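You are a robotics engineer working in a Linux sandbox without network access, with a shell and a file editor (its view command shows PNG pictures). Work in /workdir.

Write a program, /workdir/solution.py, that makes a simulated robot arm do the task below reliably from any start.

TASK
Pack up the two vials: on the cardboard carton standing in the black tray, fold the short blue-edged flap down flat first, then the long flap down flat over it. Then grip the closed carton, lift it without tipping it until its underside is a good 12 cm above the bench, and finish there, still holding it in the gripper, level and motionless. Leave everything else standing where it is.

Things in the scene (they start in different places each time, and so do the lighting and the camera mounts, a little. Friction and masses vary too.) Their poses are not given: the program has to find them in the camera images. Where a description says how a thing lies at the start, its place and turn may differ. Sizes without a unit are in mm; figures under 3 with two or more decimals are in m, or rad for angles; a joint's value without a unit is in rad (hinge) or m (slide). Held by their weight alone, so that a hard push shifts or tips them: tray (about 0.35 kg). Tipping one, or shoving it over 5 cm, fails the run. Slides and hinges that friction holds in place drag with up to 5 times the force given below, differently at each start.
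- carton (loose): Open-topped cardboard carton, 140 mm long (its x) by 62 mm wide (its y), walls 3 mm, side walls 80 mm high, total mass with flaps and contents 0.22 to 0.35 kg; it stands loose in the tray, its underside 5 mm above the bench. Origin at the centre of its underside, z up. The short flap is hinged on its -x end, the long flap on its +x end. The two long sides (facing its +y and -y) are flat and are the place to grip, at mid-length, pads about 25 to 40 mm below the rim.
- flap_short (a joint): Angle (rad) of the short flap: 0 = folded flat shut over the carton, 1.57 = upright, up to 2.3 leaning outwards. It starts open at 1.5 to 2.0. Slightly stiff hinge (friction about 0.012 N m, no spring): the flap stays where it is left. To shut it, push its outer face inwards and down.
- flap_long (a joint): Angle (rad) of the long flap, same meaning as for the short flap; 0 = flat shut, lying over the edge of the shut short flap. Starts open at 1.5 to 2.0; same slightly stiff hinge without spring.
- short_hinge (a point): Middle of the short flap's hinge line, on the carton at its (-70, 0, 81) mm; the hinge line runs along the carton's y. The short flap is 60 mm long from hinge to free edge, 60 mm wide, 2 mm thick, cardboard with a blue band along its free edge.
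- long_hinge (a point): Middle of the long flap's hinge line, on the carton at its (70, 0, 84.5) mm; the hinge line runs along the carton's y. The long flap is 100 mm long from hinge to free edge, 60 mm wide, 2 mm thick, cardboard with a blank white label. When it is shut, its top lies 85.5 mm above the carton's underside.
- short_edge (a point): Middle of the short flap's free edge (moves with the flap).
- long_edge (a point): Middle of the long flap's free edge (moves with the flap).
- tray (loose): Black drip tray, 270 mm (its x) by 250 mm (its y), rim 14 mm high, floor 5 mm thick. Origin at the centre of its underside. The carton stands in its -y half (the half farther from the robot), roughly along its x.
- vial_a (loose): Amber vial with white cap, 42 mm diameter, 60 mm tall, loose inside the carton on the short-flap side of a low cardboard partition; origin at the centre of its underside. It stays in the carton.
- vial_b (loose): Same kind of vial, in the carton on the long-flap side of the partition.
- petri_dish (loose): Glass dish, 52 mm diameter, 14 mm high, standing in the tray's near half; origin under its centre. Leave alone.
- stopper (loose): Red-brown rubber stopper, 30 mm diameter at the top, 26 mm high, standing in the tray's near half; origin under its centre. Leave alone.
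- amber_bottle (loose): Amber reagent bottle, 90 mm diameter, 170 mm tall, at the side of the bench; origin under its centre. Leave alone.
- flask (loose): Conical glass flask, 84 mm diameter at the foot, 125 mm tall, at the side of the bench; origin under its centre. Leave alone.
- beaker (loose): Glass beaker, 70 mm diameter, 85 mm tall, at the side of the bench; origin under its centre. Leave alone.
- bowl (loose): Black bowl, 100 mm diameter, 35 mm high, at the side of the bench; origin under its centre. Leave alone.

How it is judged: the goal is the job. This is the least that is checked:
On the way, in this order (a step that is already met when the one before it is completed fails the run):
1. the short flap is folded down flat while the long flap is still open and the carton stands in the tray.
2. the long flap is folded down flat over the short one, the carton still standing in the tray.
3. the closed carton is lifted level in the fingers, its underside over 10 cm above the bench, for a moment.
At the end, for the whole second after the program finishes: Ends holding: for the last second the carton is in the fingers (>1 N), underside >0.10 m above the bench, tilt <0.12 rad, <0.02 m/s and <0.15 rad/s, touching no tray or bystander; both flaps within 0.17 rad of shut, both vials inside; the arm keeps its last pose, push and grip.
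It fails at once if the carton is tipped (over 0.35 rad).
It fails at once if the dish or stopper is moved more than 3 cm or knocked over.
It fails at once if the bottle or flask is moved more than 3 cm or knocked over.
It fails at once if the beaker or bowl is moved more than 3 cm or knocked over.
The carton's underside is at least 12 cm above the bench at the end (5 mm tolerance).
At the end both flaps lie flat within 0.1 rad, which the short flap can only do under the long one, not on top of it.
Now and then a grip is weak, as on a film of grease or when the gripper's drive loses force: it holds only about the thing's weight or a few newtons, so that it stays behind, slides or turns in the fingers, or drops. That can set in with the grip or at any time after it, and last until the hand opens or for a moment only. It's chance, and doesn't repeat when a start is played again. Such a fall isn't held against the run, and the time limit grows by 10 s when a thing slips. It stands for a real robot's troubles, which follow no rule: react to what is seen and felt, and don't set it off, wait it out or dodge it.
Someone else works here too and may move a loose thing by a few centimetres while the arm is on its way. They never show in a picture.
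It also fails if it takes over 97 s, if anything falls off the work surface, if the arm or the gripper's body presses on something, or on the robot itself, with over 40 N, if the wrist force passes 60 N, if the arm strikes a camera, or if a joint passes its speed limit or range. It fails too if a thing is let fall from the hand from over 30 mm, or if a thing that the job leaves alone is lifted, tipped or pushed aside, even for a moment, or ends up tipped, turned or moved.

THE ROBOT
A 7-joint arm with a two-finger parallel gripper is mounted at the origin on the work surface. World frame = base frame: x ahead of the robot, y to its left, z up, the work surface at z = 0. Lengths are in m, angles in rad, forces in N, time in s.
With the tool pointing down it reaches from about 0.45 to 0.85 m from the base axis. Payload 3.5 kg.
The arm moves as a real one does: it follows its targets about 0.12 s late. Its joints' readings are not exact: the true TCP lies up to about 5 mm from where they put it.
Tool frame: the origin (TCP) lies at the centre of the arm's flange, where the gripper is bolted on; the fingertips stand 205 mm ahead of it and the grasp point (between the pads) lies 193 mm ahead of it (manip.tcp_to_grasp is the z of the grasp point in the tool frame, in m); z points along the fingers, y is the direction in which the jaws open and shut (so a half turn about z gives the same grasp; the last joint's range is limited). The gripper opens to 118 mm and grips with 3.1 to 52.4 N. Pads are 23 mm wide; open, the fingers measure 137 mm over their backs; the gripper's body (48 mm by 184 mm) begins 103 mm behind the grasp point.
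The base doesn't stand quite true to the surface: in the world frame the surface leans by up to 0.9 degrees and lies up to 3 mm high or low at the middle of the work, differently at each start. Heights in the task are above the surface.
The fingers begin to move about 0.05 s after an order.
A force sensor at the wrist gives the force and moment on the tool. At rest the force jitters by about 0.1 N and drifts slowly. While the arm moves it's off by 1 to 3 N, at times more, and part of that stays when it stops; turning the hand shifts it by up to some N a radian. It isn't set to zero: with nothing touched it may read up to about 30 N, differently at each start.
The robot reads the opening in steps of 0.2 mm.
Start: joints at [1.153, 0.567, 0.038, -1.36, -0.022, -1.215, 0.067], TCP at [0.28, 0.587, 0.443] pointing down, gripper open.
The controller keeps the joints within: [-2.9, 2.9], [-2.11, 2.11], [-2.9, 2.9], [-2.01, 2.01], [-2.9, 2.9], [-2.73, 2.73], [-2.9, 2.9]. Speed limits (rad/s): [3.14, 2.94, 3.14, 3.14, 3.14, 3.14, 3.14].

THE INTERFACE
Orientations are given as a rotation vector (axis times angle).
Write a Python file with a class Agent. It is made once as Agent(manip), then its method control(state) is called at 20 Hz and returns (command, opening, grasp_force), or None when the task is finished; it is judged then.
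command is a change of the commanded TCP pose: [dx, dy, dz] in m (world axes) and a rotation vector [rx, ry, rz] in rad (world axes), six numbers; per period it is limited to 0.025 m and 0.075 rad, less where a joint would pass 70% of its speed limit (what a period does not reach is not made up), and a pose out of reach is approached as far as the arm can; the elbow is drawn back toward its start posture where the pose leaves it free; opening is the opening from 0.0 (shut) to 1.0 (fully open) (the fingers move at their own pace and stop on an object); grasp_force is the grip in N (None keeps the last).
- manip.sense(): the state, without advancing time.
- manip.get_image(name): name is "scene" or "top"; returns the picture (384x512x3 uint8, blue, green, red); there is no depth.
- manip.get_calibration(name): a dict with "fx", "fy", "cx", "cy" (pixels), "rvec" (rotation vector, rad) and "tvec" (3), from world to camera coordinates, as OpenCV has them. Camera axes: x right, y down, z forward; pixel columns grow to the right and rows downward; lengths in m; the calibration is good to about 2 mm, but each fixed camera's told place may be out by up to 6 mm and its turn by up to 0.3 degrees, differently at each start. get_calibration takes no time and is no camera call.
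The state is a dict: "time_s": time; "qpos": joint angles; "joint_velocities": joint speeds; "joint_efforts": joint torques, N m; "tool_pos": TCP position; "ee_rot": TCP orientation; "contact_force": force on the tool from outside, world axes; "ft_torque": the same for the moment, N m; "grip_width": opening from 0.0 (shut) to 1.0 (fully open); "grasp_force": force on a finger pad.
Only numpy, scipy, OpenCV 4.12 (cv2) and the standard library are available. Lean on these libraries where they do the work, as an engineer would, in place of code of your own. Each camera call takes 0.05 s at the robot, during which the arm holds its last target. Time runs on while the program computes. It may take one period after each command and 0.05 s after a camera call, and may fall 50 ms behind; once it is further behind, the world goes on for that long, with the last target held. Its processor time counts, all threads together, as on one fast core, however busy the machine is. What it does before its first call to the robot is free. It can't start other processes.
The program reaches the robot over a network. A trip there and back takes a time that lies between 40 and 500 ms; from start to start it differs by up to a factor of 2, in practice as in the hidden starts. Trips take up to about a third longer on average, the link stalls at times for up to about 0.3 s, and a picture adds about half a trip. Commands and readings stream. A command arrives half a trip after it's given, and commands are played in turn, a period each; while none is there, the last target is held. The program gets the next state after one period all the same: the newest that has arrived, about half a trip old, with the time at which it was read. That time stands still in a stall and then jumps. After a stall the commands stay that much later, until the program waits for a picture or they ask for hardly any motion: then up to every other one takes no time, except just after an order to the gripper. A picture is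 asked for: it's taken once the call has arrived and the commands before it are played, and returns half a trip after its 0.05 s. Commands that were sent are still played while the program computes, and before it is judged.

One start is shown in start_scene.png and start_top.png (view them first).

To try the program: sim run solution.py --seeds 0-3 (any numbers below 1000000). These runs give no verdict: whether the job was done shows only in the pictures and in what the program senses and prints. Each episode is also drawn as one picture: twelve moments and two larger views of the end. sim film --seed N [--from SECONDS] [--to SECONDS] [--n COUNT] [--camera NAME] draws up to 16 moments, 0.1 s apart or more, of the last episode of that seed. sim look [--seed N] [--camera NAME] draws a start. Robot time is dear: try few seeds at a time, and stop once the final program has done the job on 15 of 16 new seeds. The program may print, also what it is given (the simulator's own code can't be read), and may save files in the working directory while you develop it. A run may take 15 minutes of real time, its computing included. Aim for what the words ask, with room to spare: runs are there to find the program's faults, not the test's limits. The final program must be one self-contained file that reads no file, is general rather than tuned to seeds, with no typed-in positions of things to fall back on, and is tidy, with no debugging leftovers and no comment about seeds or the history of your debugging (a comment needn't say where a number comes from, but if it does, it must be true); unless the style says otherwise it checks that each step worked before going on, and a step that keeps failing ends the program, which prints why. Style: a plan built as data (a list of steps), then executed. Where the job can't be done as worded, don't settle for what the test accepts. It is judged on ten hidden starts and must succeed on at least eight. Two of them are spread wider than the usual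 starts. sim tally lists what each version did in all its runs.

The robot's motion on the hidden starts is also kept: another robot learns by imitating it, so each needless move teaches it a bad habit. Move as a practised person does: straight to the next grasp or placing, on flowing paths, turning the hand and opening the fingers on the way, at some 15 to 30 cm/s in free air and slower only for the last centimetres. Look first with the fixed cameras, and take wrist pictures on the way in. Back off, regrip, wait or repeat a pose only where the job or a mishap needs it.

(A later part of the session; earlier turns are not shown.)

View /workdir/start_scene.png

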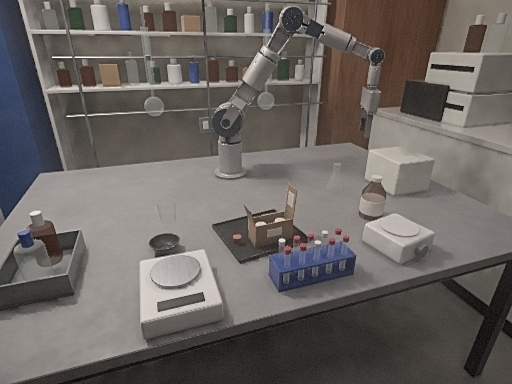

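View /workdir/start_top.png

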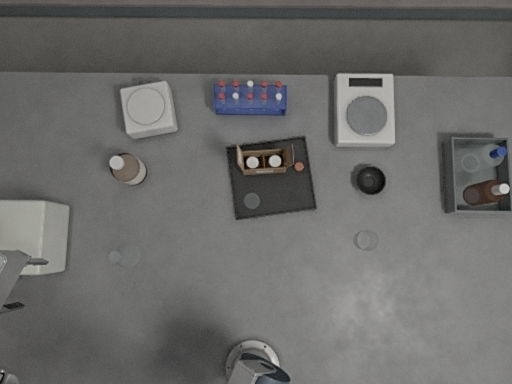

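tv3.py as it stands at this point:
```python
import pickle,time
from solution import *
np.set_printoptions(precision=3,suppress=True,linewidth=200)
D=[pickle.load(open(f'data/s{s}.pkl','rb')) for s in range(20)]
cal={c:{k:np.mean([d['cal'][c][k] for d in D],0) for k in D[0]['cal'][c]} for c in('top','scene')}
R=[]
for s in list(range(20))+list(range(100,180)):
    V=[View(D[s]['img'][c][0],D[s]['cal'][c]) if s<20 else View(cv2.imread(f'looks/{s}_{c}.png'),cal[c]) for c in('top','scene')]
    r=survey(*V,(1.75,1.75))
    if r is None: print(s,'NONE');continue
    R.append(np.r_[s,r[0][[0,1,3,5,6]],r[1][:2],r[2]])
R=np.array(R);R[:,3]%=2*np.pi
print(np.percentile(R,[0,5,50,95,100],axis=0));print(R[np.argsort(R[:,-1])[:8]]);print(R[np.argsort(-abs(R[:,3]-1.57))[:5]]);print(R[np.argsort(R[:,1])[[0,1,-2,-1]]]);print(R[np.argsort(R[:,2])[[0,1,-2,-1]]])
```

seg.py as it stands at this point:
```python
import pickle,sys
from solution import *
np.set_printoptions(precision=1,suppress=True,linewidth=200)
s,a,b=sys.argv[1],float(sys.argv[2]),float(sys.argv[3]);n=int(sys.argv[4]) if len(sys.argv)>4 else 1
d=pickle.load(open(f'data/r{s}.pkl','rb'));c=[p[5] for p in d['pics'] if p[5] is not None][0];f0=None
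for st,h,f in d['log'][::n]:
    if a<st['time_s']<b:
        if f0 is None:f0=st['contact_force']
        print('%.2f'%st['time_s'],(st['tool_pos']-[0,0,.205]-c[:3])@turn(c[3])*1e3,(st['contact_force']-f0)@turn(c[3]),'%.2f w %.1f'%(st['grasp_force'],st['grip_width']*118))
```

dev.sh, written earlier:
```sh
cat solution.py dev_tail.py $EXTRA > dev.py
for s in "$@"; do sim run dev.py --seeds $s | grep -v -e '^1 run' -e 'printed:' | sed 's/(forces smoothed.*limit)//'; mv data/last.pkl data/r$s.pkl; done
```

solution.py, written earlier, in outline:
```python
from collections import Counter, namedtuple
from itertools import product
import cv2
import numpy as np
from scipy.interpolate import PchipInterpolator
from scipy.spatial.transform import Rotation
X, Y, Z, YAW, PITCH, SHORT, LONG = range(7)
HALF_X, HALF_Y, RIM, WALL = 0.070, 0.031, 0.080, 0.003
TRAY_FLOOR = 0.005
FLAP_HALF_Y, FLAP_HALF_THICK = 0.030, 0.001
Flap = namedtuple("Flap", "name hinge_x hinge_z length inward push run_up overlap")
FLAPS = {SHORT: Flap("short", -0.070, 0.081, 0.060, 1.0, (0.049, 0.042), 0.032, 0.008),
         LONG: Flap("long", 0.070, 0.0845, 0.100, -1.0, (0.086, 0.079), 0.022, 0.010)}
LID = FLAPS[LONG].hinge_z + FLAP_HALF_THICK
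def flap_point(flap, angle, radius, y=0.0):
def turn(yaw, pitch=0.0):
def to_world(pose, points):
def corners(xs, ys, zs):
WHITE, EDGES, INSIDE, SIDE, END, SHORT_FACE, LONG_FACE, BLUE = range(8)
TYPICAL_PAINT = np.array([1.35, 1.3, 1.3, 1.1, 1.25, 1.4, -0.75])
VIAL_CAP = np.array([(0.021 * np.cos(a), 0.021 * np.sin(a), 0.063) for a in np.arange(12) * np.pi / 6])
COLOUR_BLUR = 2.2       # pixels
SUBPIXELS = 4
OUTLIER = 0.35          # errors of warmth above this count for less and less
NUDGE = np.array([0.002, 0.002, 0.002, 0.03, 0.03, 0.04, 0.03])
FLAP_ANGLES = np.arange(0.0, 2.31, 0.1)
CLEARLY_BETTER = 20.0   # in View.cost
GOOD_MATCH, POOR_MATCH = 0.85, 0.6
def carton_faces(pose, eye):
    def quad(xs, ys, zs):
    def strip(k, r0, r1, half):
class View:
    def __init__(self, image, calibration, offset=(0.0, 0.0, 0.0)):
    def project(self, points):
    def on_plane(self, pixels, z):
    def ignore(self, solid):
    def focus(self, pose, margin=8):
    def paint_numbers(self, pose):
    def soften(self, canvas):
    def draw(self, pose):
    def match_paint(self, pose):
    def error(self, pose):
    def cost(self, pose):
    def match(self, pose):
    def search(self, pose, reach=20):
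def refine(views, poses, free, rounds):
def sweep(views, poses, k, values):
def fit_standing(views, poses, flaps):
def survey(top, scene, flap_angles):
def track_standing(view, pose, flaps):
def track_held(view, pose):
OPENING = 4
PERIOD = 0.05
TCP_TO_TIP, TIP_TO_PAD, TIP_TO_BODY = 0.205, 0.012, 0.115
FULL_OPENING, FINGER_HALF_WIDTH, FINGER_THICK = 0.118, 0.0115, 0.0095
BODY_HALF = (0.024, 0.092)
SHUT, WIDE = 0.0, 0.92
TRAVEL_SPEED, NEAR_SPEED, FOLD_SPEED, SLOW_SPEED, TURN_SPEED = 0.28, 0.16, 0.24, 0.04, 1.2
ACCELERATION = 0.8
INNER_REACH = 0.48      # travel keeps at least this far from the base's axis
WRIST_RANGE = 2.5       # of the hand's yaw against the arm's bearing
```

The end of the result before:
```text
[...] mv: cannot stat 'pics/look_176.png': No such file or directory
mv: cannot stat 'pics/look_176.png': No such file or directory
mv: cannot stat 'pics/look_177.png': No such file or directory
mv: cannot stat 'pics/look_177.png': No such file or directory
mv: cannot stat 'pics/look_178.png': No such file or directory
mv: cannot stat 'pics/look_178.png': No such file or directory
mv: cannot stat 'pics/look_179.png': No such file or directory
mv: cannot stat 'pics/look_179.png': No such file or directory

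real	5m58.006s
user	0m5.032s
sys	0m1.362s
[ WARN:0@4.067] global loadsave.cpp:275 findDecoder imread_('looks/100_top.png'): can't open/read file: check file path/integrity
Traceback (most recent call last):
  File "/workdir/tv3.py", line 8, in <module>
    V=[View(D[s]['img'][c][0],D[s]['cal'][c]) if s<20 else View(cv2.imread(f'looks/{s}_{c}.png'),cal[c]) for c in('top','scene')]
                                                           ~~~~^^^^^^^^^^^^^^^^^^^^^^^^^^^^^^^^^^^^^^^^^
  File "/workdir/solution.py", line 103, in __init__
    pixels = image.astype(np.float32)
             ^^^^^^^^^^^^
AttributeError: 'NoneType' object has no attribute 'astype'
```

```bash
cd /workdir; ls pics/look_* | wc -l; i=3; for s in $(seq 100 179); do for c in top scene; do mv pics/look_$i.png looks/${s}_$c.png; i=$((i+1)); done; done; OMP_NUM_THREADS=1 python3 tv3.py
```

```text
162
[[  0.      0.534  -0.221   0.779   1.471   1.496  -0.062  -0.03    0.938]
 [  4.95    0.561  -0.143   1.068   1.576   1.565  -0.034  -0.013   0.949]
 [129.5     0.618   0.005   1.505   1.823   1.796  -0.006   0.002   0.973]
 [174.05    0.681   0.175   2.08    2.029   2.009   0.025   0.02    0.985]
 [179.      0.694   0.24    2.376   2.082   2.033   0.037   0.039   0.99 ]]
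[[165.      0.694   0.05    1.669   1.964   1.762   0.001   0.001   0.938]
 [158.      0.558   0.18    1.813   2.029   1.857  -0.018   0.019   0.938]
 [  6.      0.663   0.08    1.885   1.978   1.761   0.002  -0.002   0.942]
 [ 18.      0.683   0.118   1.499   1.976   1.661   0.001  -0.002   0.942]
 [176.      0.666  -0.066   1.569   1.618   1.881  -0.019   0.011   0.944]
 [  1.      0.671   0.127   1.679   1.895   1.817  -0.011   0.01    0.949]
 [  7.      0.673   0.039   1.482   1.724   1.856   0.011  -0.007   0.952]
 [  2.      0.661  -0.011   1.476   2.004   1.828   0.007  -0.002   0.952]]
[[135.      0.599   0.03    2.376   1.736   1.775  -0.008   0.01    0.965]
 [ 14.      0.635   0.133   2.369   1.89    2.013   0.004  -0.      0.973]
 [175.      0.615  -0.062   0.779   1.597   1.725   0.037  -0.015   0.981]
 [ 19.      0.571   0.06    0.917   1.906   1.774   0.01   -0.001   0.979]
 [123.      0.581  -0.221   0.935   1.965   1.849  -0.019   0.01    0.977]]
[[ 11.      0.534   0.082   1.487   1.931   1.734  -0.006   0.004   0.978]
 [172.      0.555   0.201   1.788   1.806   1.932  -0.031   0.004   0.964]
 [122.      0.692   0.055   1.325   1.802   1.722   0.001  -0.009   0.963]
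 [165.      0.694   0.05    1.669   1.964   1.762   0.001   0.001   0.938]]
[[123.      0.581  -0.221   0.935   1.965   1.849  -0.019   0.01    0.977]
 [130.      0.585  -0.161   1.535   1.699   1.764  -0.004   0.004   0.968]
 [172.      0.555   0.201   1.788   1.806   1.932  -0.031   0.004   0.964]
 [  8.      0.631   0.24    1.593   1.677   1.569  -0.013   0.006   0.963]]
```

```bash
cd /workdir; cat > tv4.py <<'E'
import pickle
from solution import *
D=[pickle.load(open(f'data/s{s}.pkl','rb')) for s in range(20)]
cal={c:{k:np.mean([d['cal'][c][k] for d in D],0) for k in D[0]['cal'][c]} for c in('top','scene')}
R=[]
for s in range(100,180):
    im=cv2.imread(f'looks/{s}_top.png');V=[View(cv2.imread(f'looks/{s}_{c}.png'),cal[c]) for c in('top','scene')]
    p=survey(*V,(1.75,1.75))[0];t=V[0]
    m=((t.warmth>12)&(t.usable<.5)).astype(np.uint8);m[:120]=0;m[:,230:]=0
    n,l,st,ce=cv2.connectedComponentsWithStats(m)
    if n<2:continue
    k=1+np.argmax(st[1:,4]);b=t.on_plane([ce[k]],.125)[0]
    x=flap_point(FLAPS[LONG],max(p[LONG]+.03,1.57),.1)[0]+.0335
    R.append((round(np.linalg.norm(to_world(p,(x,0,0))[:2]-b[:2]),3),round(np.linalg.norm(p[:2]-b[:2]),3),s,st[k,4]))
print(sorted(R)[:6])
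E
python3 tv4.py
t(){ echo "$2" > fault.py; cat fault_base.py >> fault.py; echo "=== $2"; EXTRA=fault.py bash dev.sh $1; }
t 21 "MODE='weak';AT=.06"
t 123 "MODE='drop';AT=.001;N=14;O=.54"
t 135 "MODE='drop';AT=.05;N=3;O=.54;WRIST_RANGE=1.0"
bash dev.sh 172 175 165
```

```text
[(np.float64(0.048), np.float64(0.117), 144, np.int32(3)), (np.float64(0.073), np.float64(0.067), 103, np.int32(9)), (np.float64(0.094), np.float64(0.227), 174, np.int32(577)), (np.float64(0.097), np.float64(0.047), 137, np.int32(49)), (np.float64(0.116), np.float64(0.215), 109, np.int32(474)), (np.float64(0.122), np.float64(0.022), 104, np.int32(15))]
=== MODE='weak';AT=.06
seed 21: ran (19.04 s, 0.31 s of it while the program computed)
  peaks : {'wrist_N': 17.78, 'joint_speed': 0.19}
      carton [ 0.633 -0.102  0.005  1.08   0.     1.84   1.811] [0.012 0.001 0.   ]
      look d [0.1 0.1] yaw -0.009 [1.84  1.811] m 0.97
      t 7.0 height err 0.3
      look d [-0.2 -0.9] yaw 0.010 [0.034 1.811] m 0.98
      t 10.9 height err -0.4
      look d [-1.  -0.3] yaw 0.010 [ 0.034 -0.004] m 0.99
    13.3 s, lift the carton: the grip is down to 3 N
      held d [ 0.  -0.2 -0.3] [-0.015  0.034  0.005] m 0.98
      look d [ 1.2 -0.3] yaw -0.038 [0.034 0.019] m 0.97
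      held d [0. 1. 1.] [0.004 0.034 0.036] m 0.98
    Holding the shut carton 151 mm above the bench, tilted 0.00 rad.
seed 21 drawn, picture: /workdir/pics/film_48_21.png
=== MODE='drop';AT=.001;N=14;O=.54
seed 123: ran (19.15 s, 0.14 s of it while the program computed)
  peaks : {'wrist_N': 17.94, 'joint_speed': 0.19}
      carton [ 0.574 -0.221  0.005  0.927  0.     1.99   1.875] [0.01 0.   0.  ]
      look d [-0.   0.1] yaw -0.002 [1.99  1.875] m 0.98
      t 7.5 height err -0.1
      look d [-0.4  0.3] yaw -0.010 [0.018 1.875] m 0.99
      t 11.4 height err -0.3
      look d [-0.1  0. ] yaw 0.003 [0.018 0.005] m 0.99
    13.6 s, lift the carton: the grip is down to 0 N
      held d [  0.    0.7 -29.7] [-0.005  0.018 -0.004] m 0.99
      look d [ 3.3 -1.1] yaw 0.023 [0.018 0.016] m 0.99
      held d [0.  0.9 1.4] [-0.007  0.018  0.027] m 1.00
    Holding the shut carton 151 mm above the bench, tilted 0.01 rad.
seed 123 drawn, picture: /workdir/pics/film_49_123.png
=== MODE='drop';AT=.05;N=3;O=.54;WRIST_RANGE=1.0
seed 135: ran (21.92 s, 0.33 s of it while the program computed)
  peaks : {'wrist_N': 15.36, 'joint_speed': 0.16}
      carton [0.608 0.027 0.005 2.349 0.    1.702 1.816] [ 0.002 -0.003  0.   ]
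      look d [-0.1  0.1] yaw 0.005 [1.702 1.816] m 0.97
      t 6.8 height err -2.6
      look d [ 2.  -1.4] yaw -0.001 [0.081 1.816] m 0.97
      t 10.8 height err -3.2
      look d [ 0.5 -1. ] yaw 0.013 [0.081 0.008] m 0.98
    13.4 s, lift the carton: the grip is down to 0 N
      look d [4.7 4.3] yaw 0.009 [ 0.081 -0.017] m 0.98
      look d [ 0.4 -0.3] yaw -0.003 [ 0.081 -0.014] m 0.98
    16.4 s, lift the carton: the grip is down to 8 N
      held d [ 0.   1.6 -3.5] [0.003 0.081 0.002] m 0.98
      look d [6.2 3.3] yaw 0.005 [ 0.081 -0.019] m 0.97
      held d [0.  4.4 1.5] [-0.001  0.081  0.008] m 0.99
    Holding the shut carton 151 mm above the bench, tilted 0.00 rad.
seed 135 drawn, picture: /workdir/pics/film_50_135.png
seed 172: ran (36.87 s, 0.35 s of it while the program computed)
  peaks : {'wrist_N': 14.39, 'joint_speed': 0.27}
      carton [0.555 0.211 0.005 1.768 0.    1.775 1.921] [-0.001  0.004  0.   ]
      look d [-0.7 -0.1] yaw -0.017 [1.775 1.921] m 0.96
      t 6.2 height err -2.8
      look d [-1.  -0.7] yaw -0.021 [0.036 1.921] m 0.97
      t 10.1 height err -3.3
      look d [-1.7 -1.2] yaw -0.025 [0.036 2.489] m 0.95
    10.7 s, open the hand over the lid: the long flap is open by 2.49 rad
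      look d [-1.6 -0.8] yaw 0.001 [0.188 2.575] m 0.95
      look d [-1.6 -0.7] yaw -0.001 [0.221 2.575] m 0.94
      t 16.2 height err -3.2
      look d [-0.1 -1.7] yaw -0.020 [0.221 2.499] m 0.96
    16.8 s, open the hand over the lid: the long flap is open by 2.50 rad
      look d [-1.4 -1. ] yaw -0.001 [0.232 2.581] m 0.96
      look d [-2.  -0.7] yaw -0.007 [0.221 2.581] m 0.95
      t 22.5 height err -3.3
      look d [-0.1 -2. ] yaw -0.007 [0.221 2.509] m 0.96
    23.1 s, open the hand over the lid: the long flap is open by 2.51 rad
      look d [-1.7 -0.9] yaw 0.001 [0.2   2.592] m 0.96
      look d [-1.8 -0.5] yaw -0.001 [0.252 2.592] m 0.95
      t 28.7 height err -3.2
      look d [ 0.2 -1.8] yaw -0.019 [0.252 2.493] m 0.96
    29.2 s, open the hand over the lid: the long flap is open by 2.49 rad
      look d [-1.6 -0.9] yaw 0.003 [0.226 2.58 ] m 0.95
      look d [-1.7 -0.7] yaw -0.002 [0.199 2.58 ] m 0.94
      t 34.8 height err -3.3
      look d [-0.2 -1.8] yaw -0.019 [0.199 2.509] m 0.96
    35.4 s, open the hand over the lid: the long flap is open by 2.51 rad
    Giving up.
seed 172 drawn, picture: /workdir/pics/film_51_172.png
seed 175: ran (15.14 s, 0.14 s of it while the program computed)
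  peaks : {'wrist_N': 23.31, 'joint_speed': 0.19}
      carton [ 0.602 -0.074  0.005  0.755  0.     1.546  1.718] [-0.003 -0.     0.   ]
      look d [ 0.3 -0.2] yaw -0.008 [1.546 1.718] m 0.99
      t 6.3 height err 2.1
      look d [ 0.  -0.3] yaw -0.008 [0.016 1.718] m 0.99
      t 10.2 height err 1.9
      look d [ 0.1 -0.4] yaw 0.002 [0.016 0.002] m 0.99
      held d [ 0.  -1.8 -0.7] [-0.009  0.016 -0.023] m 0.99
    Holding the shut carton 149 mm above the bench, tilted 0.01 rad.
seed 175 drawn, picture: /workdir/pics/film_52_175.png
seed 165: ran (15.68 s, 0.22 s of it while the program computed)
  peaks : {'wrist_N': 12.12, 'joint_speed': 0.23}
      carton [0.685 0.04  0.005 1.681 0.    1.927 1.789] [-0.004  0.002  0.   ]
      look d [-0.3  0.1] yaw -0.006 [1.927 1.789] m 0.93
      t 7.1 height err -1.1
      look d [ 1.2 -0.9] yaw 0.004 [0.032 1.789] m 0.95
      t 10.9 height err -1.7
      look d [-1.1  0.2] yaw -0.000 [ 0.032 -0.068] m 0.94
      held d [0. 1. 1.] [-0.004  0.032 -0.07 ] m 0.98
    Holding the shut carton 151 mm above the bench, tilted 0.00 rad.
seed 165 drawn, picture: /workdir/pics/film_53_165.png
```

```bash
cd /workdir; python3 - <<'E'
import pickle,cv2,numpy as np
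from solution import *
def view(p):
    n,im,cal,st,hand,c,off,he=p
    class M:
        get_image=lambda s,n:im
        get_calibration=lambda s,n:cal
        sense=lambda s:st
    a=Agent(M());a.hand=hand;a.height_error=he;return a.view('scene',off),c
T=[]
for s,i in((172,3),(172,4),(172,5),(8,4)):
    d=pickle.load(open(f'data/r{s}.pkl','rb'));v,c=view(d['pics'][i]);im=d['pics'][i][1]
    q=track_standing(v,c,(LONG,))
    h,w=v.seen.shape;o=cv2.resize(im[v.origin[1]:v.origin[1]+h,v.origin[0]:v.origin[0]+w],None,fx=4,fy=4,interpolation=cv2.INTER_CUBIC)
    L=v.paint_numbers(q);o2=o.copy();o2[(L!=np.roll(L,1,0))|(L!=np.roll(L,1,1))]=(0,255,0)
    g=lambda x:cv2.resize(cv2.applyColorMap(np.clip(x*100+60,0,255).astype(np.uint8),cv2.COLORMAP_JET),None,fx=4,fy=4,interpolation=0)
    row=np.hstack([o,o2,g(v.seen/v.level*v.weight),g(v.draw(q)*v.weight)]);T.append(np.pad(row,((0,0),(0,1500-row.shape[1]),(0,0))))
cv2.imwrite('pics/chk.png',np.vstack(T))
E
python3 seg.py 135 15.6 17.2; echo; python3 seg.py 175 4 11 | awk '{print}' | sort -k1,1n | awk '$0~/./' | grep -E ' ([2-9]|1[0-9])\.[0-9]{2} w'
```

View /workdir/pics/chk.png

```text
15.66 [-1.9 -7.  62.1] [0. 0. 0.] 0.00 w 108.6
15.71 [-1.3 -7.  53.7] [ 0.2 -0.9 -0.9] 0.00 w 108.6
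15.76 [-0.9 -6.9 46.3] [ 0.7 -1.2 -1.5] 0.00 w 108.6
15.81 [-0.6 -6.8 40.5] [ 0.5 -0.2 -1.3] 0.00 w 108.6
15.86 [-0.5 -6.6 36.6] [ 0.8 -0.5 -0.8] 0.00 w 108.6
15.91 [-0.4 -6.5 34.7] [ 0.1 -0.4 -0.4] 0.00 w 104.7
15.96 [-0.5 -6.5 34.3] [0.2 0.3 0.1] 0.00 w 95.9
16.01 [-0.5 -6.6 34.2] [0.1 0.1 0.4] 0.00 w 85.3
16.06 [-0.5 -6.6 34.2] [0.2 0.2 0.2] 0.00 w 74.0
16.11 [-0.5 -6.4 34.1] [-0.   1.4  0.8] 0.51 w 62.4
16.16 [-0.4 -6.5 34.1] [0.3 0.5 2.4] 29.93 w 61.9
16.21 [-0.4 -6.5 34.1] [0.2 0.4 2.9] 29.94 w 61.9
16.26 [-0.4 -6.5 34.1] [0.1 0.1 3.1] 29.94 w 61.9
16.31 [-0.4 -6.4 34.1] [0.7 2.5 3.6] 30.08 w 61.9
16.35 [-0.4 -6.5 34.1] [0.5 0.8 0. ] 7.97 w 62.1
16.41 [-0.4 -6.5 34.1] [0.3 0.2 0.3] 5.32 w 62.1
16.46 [-0.4 -6.5 34.1] [ 0.3  0.4 -0.3] 5.14 w 62.1
16.51 [-0.4 -6.4 35. ] [-0.9 -0.2 -0.9] 5.11 w 62.1
16.56 [ 0.2 -5.8 37.8] [ 0.1 -0.4 -3.1] 30.01 w 61.9
16.61 [ 0.7 -5.  41.7] [ 1.5  0.1 -1. ] 30.00 w 61.9
16.66 [ 1.  -4.7 44.9] [ 0.5 -0.6 -1.6] 30.00 w 61.9
16.99 [ 0.1 -5.9 48.9] [ 0.3  0.2 -2.6] 30.00 w 61.9
17.05 [ 0. -6. 49.] [-0.2 -0.  -2.4] 30.00 w 61.9
17.09 [-0.  -6.1 49. ] [ 0.1  0.3 -2.4] 30.00 w 61.9
17.15 [-0.1 -6.2 49.1] [-0.   0.1 -2.2] 8.00 w 62.1

6.28 [-41.4  -0.2  84.1] [0.1 1.7 8.3] 4.07 w 0.6
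6.34 [-41.3  -0.2  84. ] [ 0.   2.8 13.7] 6.74 w 0.6
6.39 [-41.3  -0.3  83.8] [-0.3  3.8 18.2] 9.03 w 0.6
6.44 [-41.2  -0.3  83.7] [-0.3  4.7 22.8] 11.21 w 0.6
6.49 [-41.2  -0.3  83.7] [-0.8  4.7 23.1] 11.47 w 0.6
6.54 [-41.3  -0.3  83.7] [-0.8  5.2 23. ] 11.40 w 0.6
6.58 [-41.3  -0.3  83.8] [-0.8  4.3 18.3] 8.97 w 0.6
10.11 [ 2.9 -0.6 87.5] [1.9 1.7 4.5] 2.11 w 0.6
10.17 [ 2.8 -0.6 87.4] [2.2 2.4 5.7] 2.65 w 0.6
10.22 [ 2.7 -0.7 87.3] [2.1 2.5 6.5] 3.22 w 0.6
10.27 [ 2.6 -0.7 87.2] [1.9 2.7 8.6] 4.00 w 0.6
10.32 [ 2.5 -0.8 87.1] [2.  3.1 9.6] 4.79 w 0.4
10.37 [ 2.5 -0.8 87. ] [ 0.9  3.  11.1] 5.70 w 0.4
10.42 [ 2.5 -0.8 87. ] [ 0.5  2.7 12.5] 6.25 w 0.6
10.47 [ 2.5 -0.9 86.9] [ 0.4  3.1 12.6] 6.44 w 0.4
```

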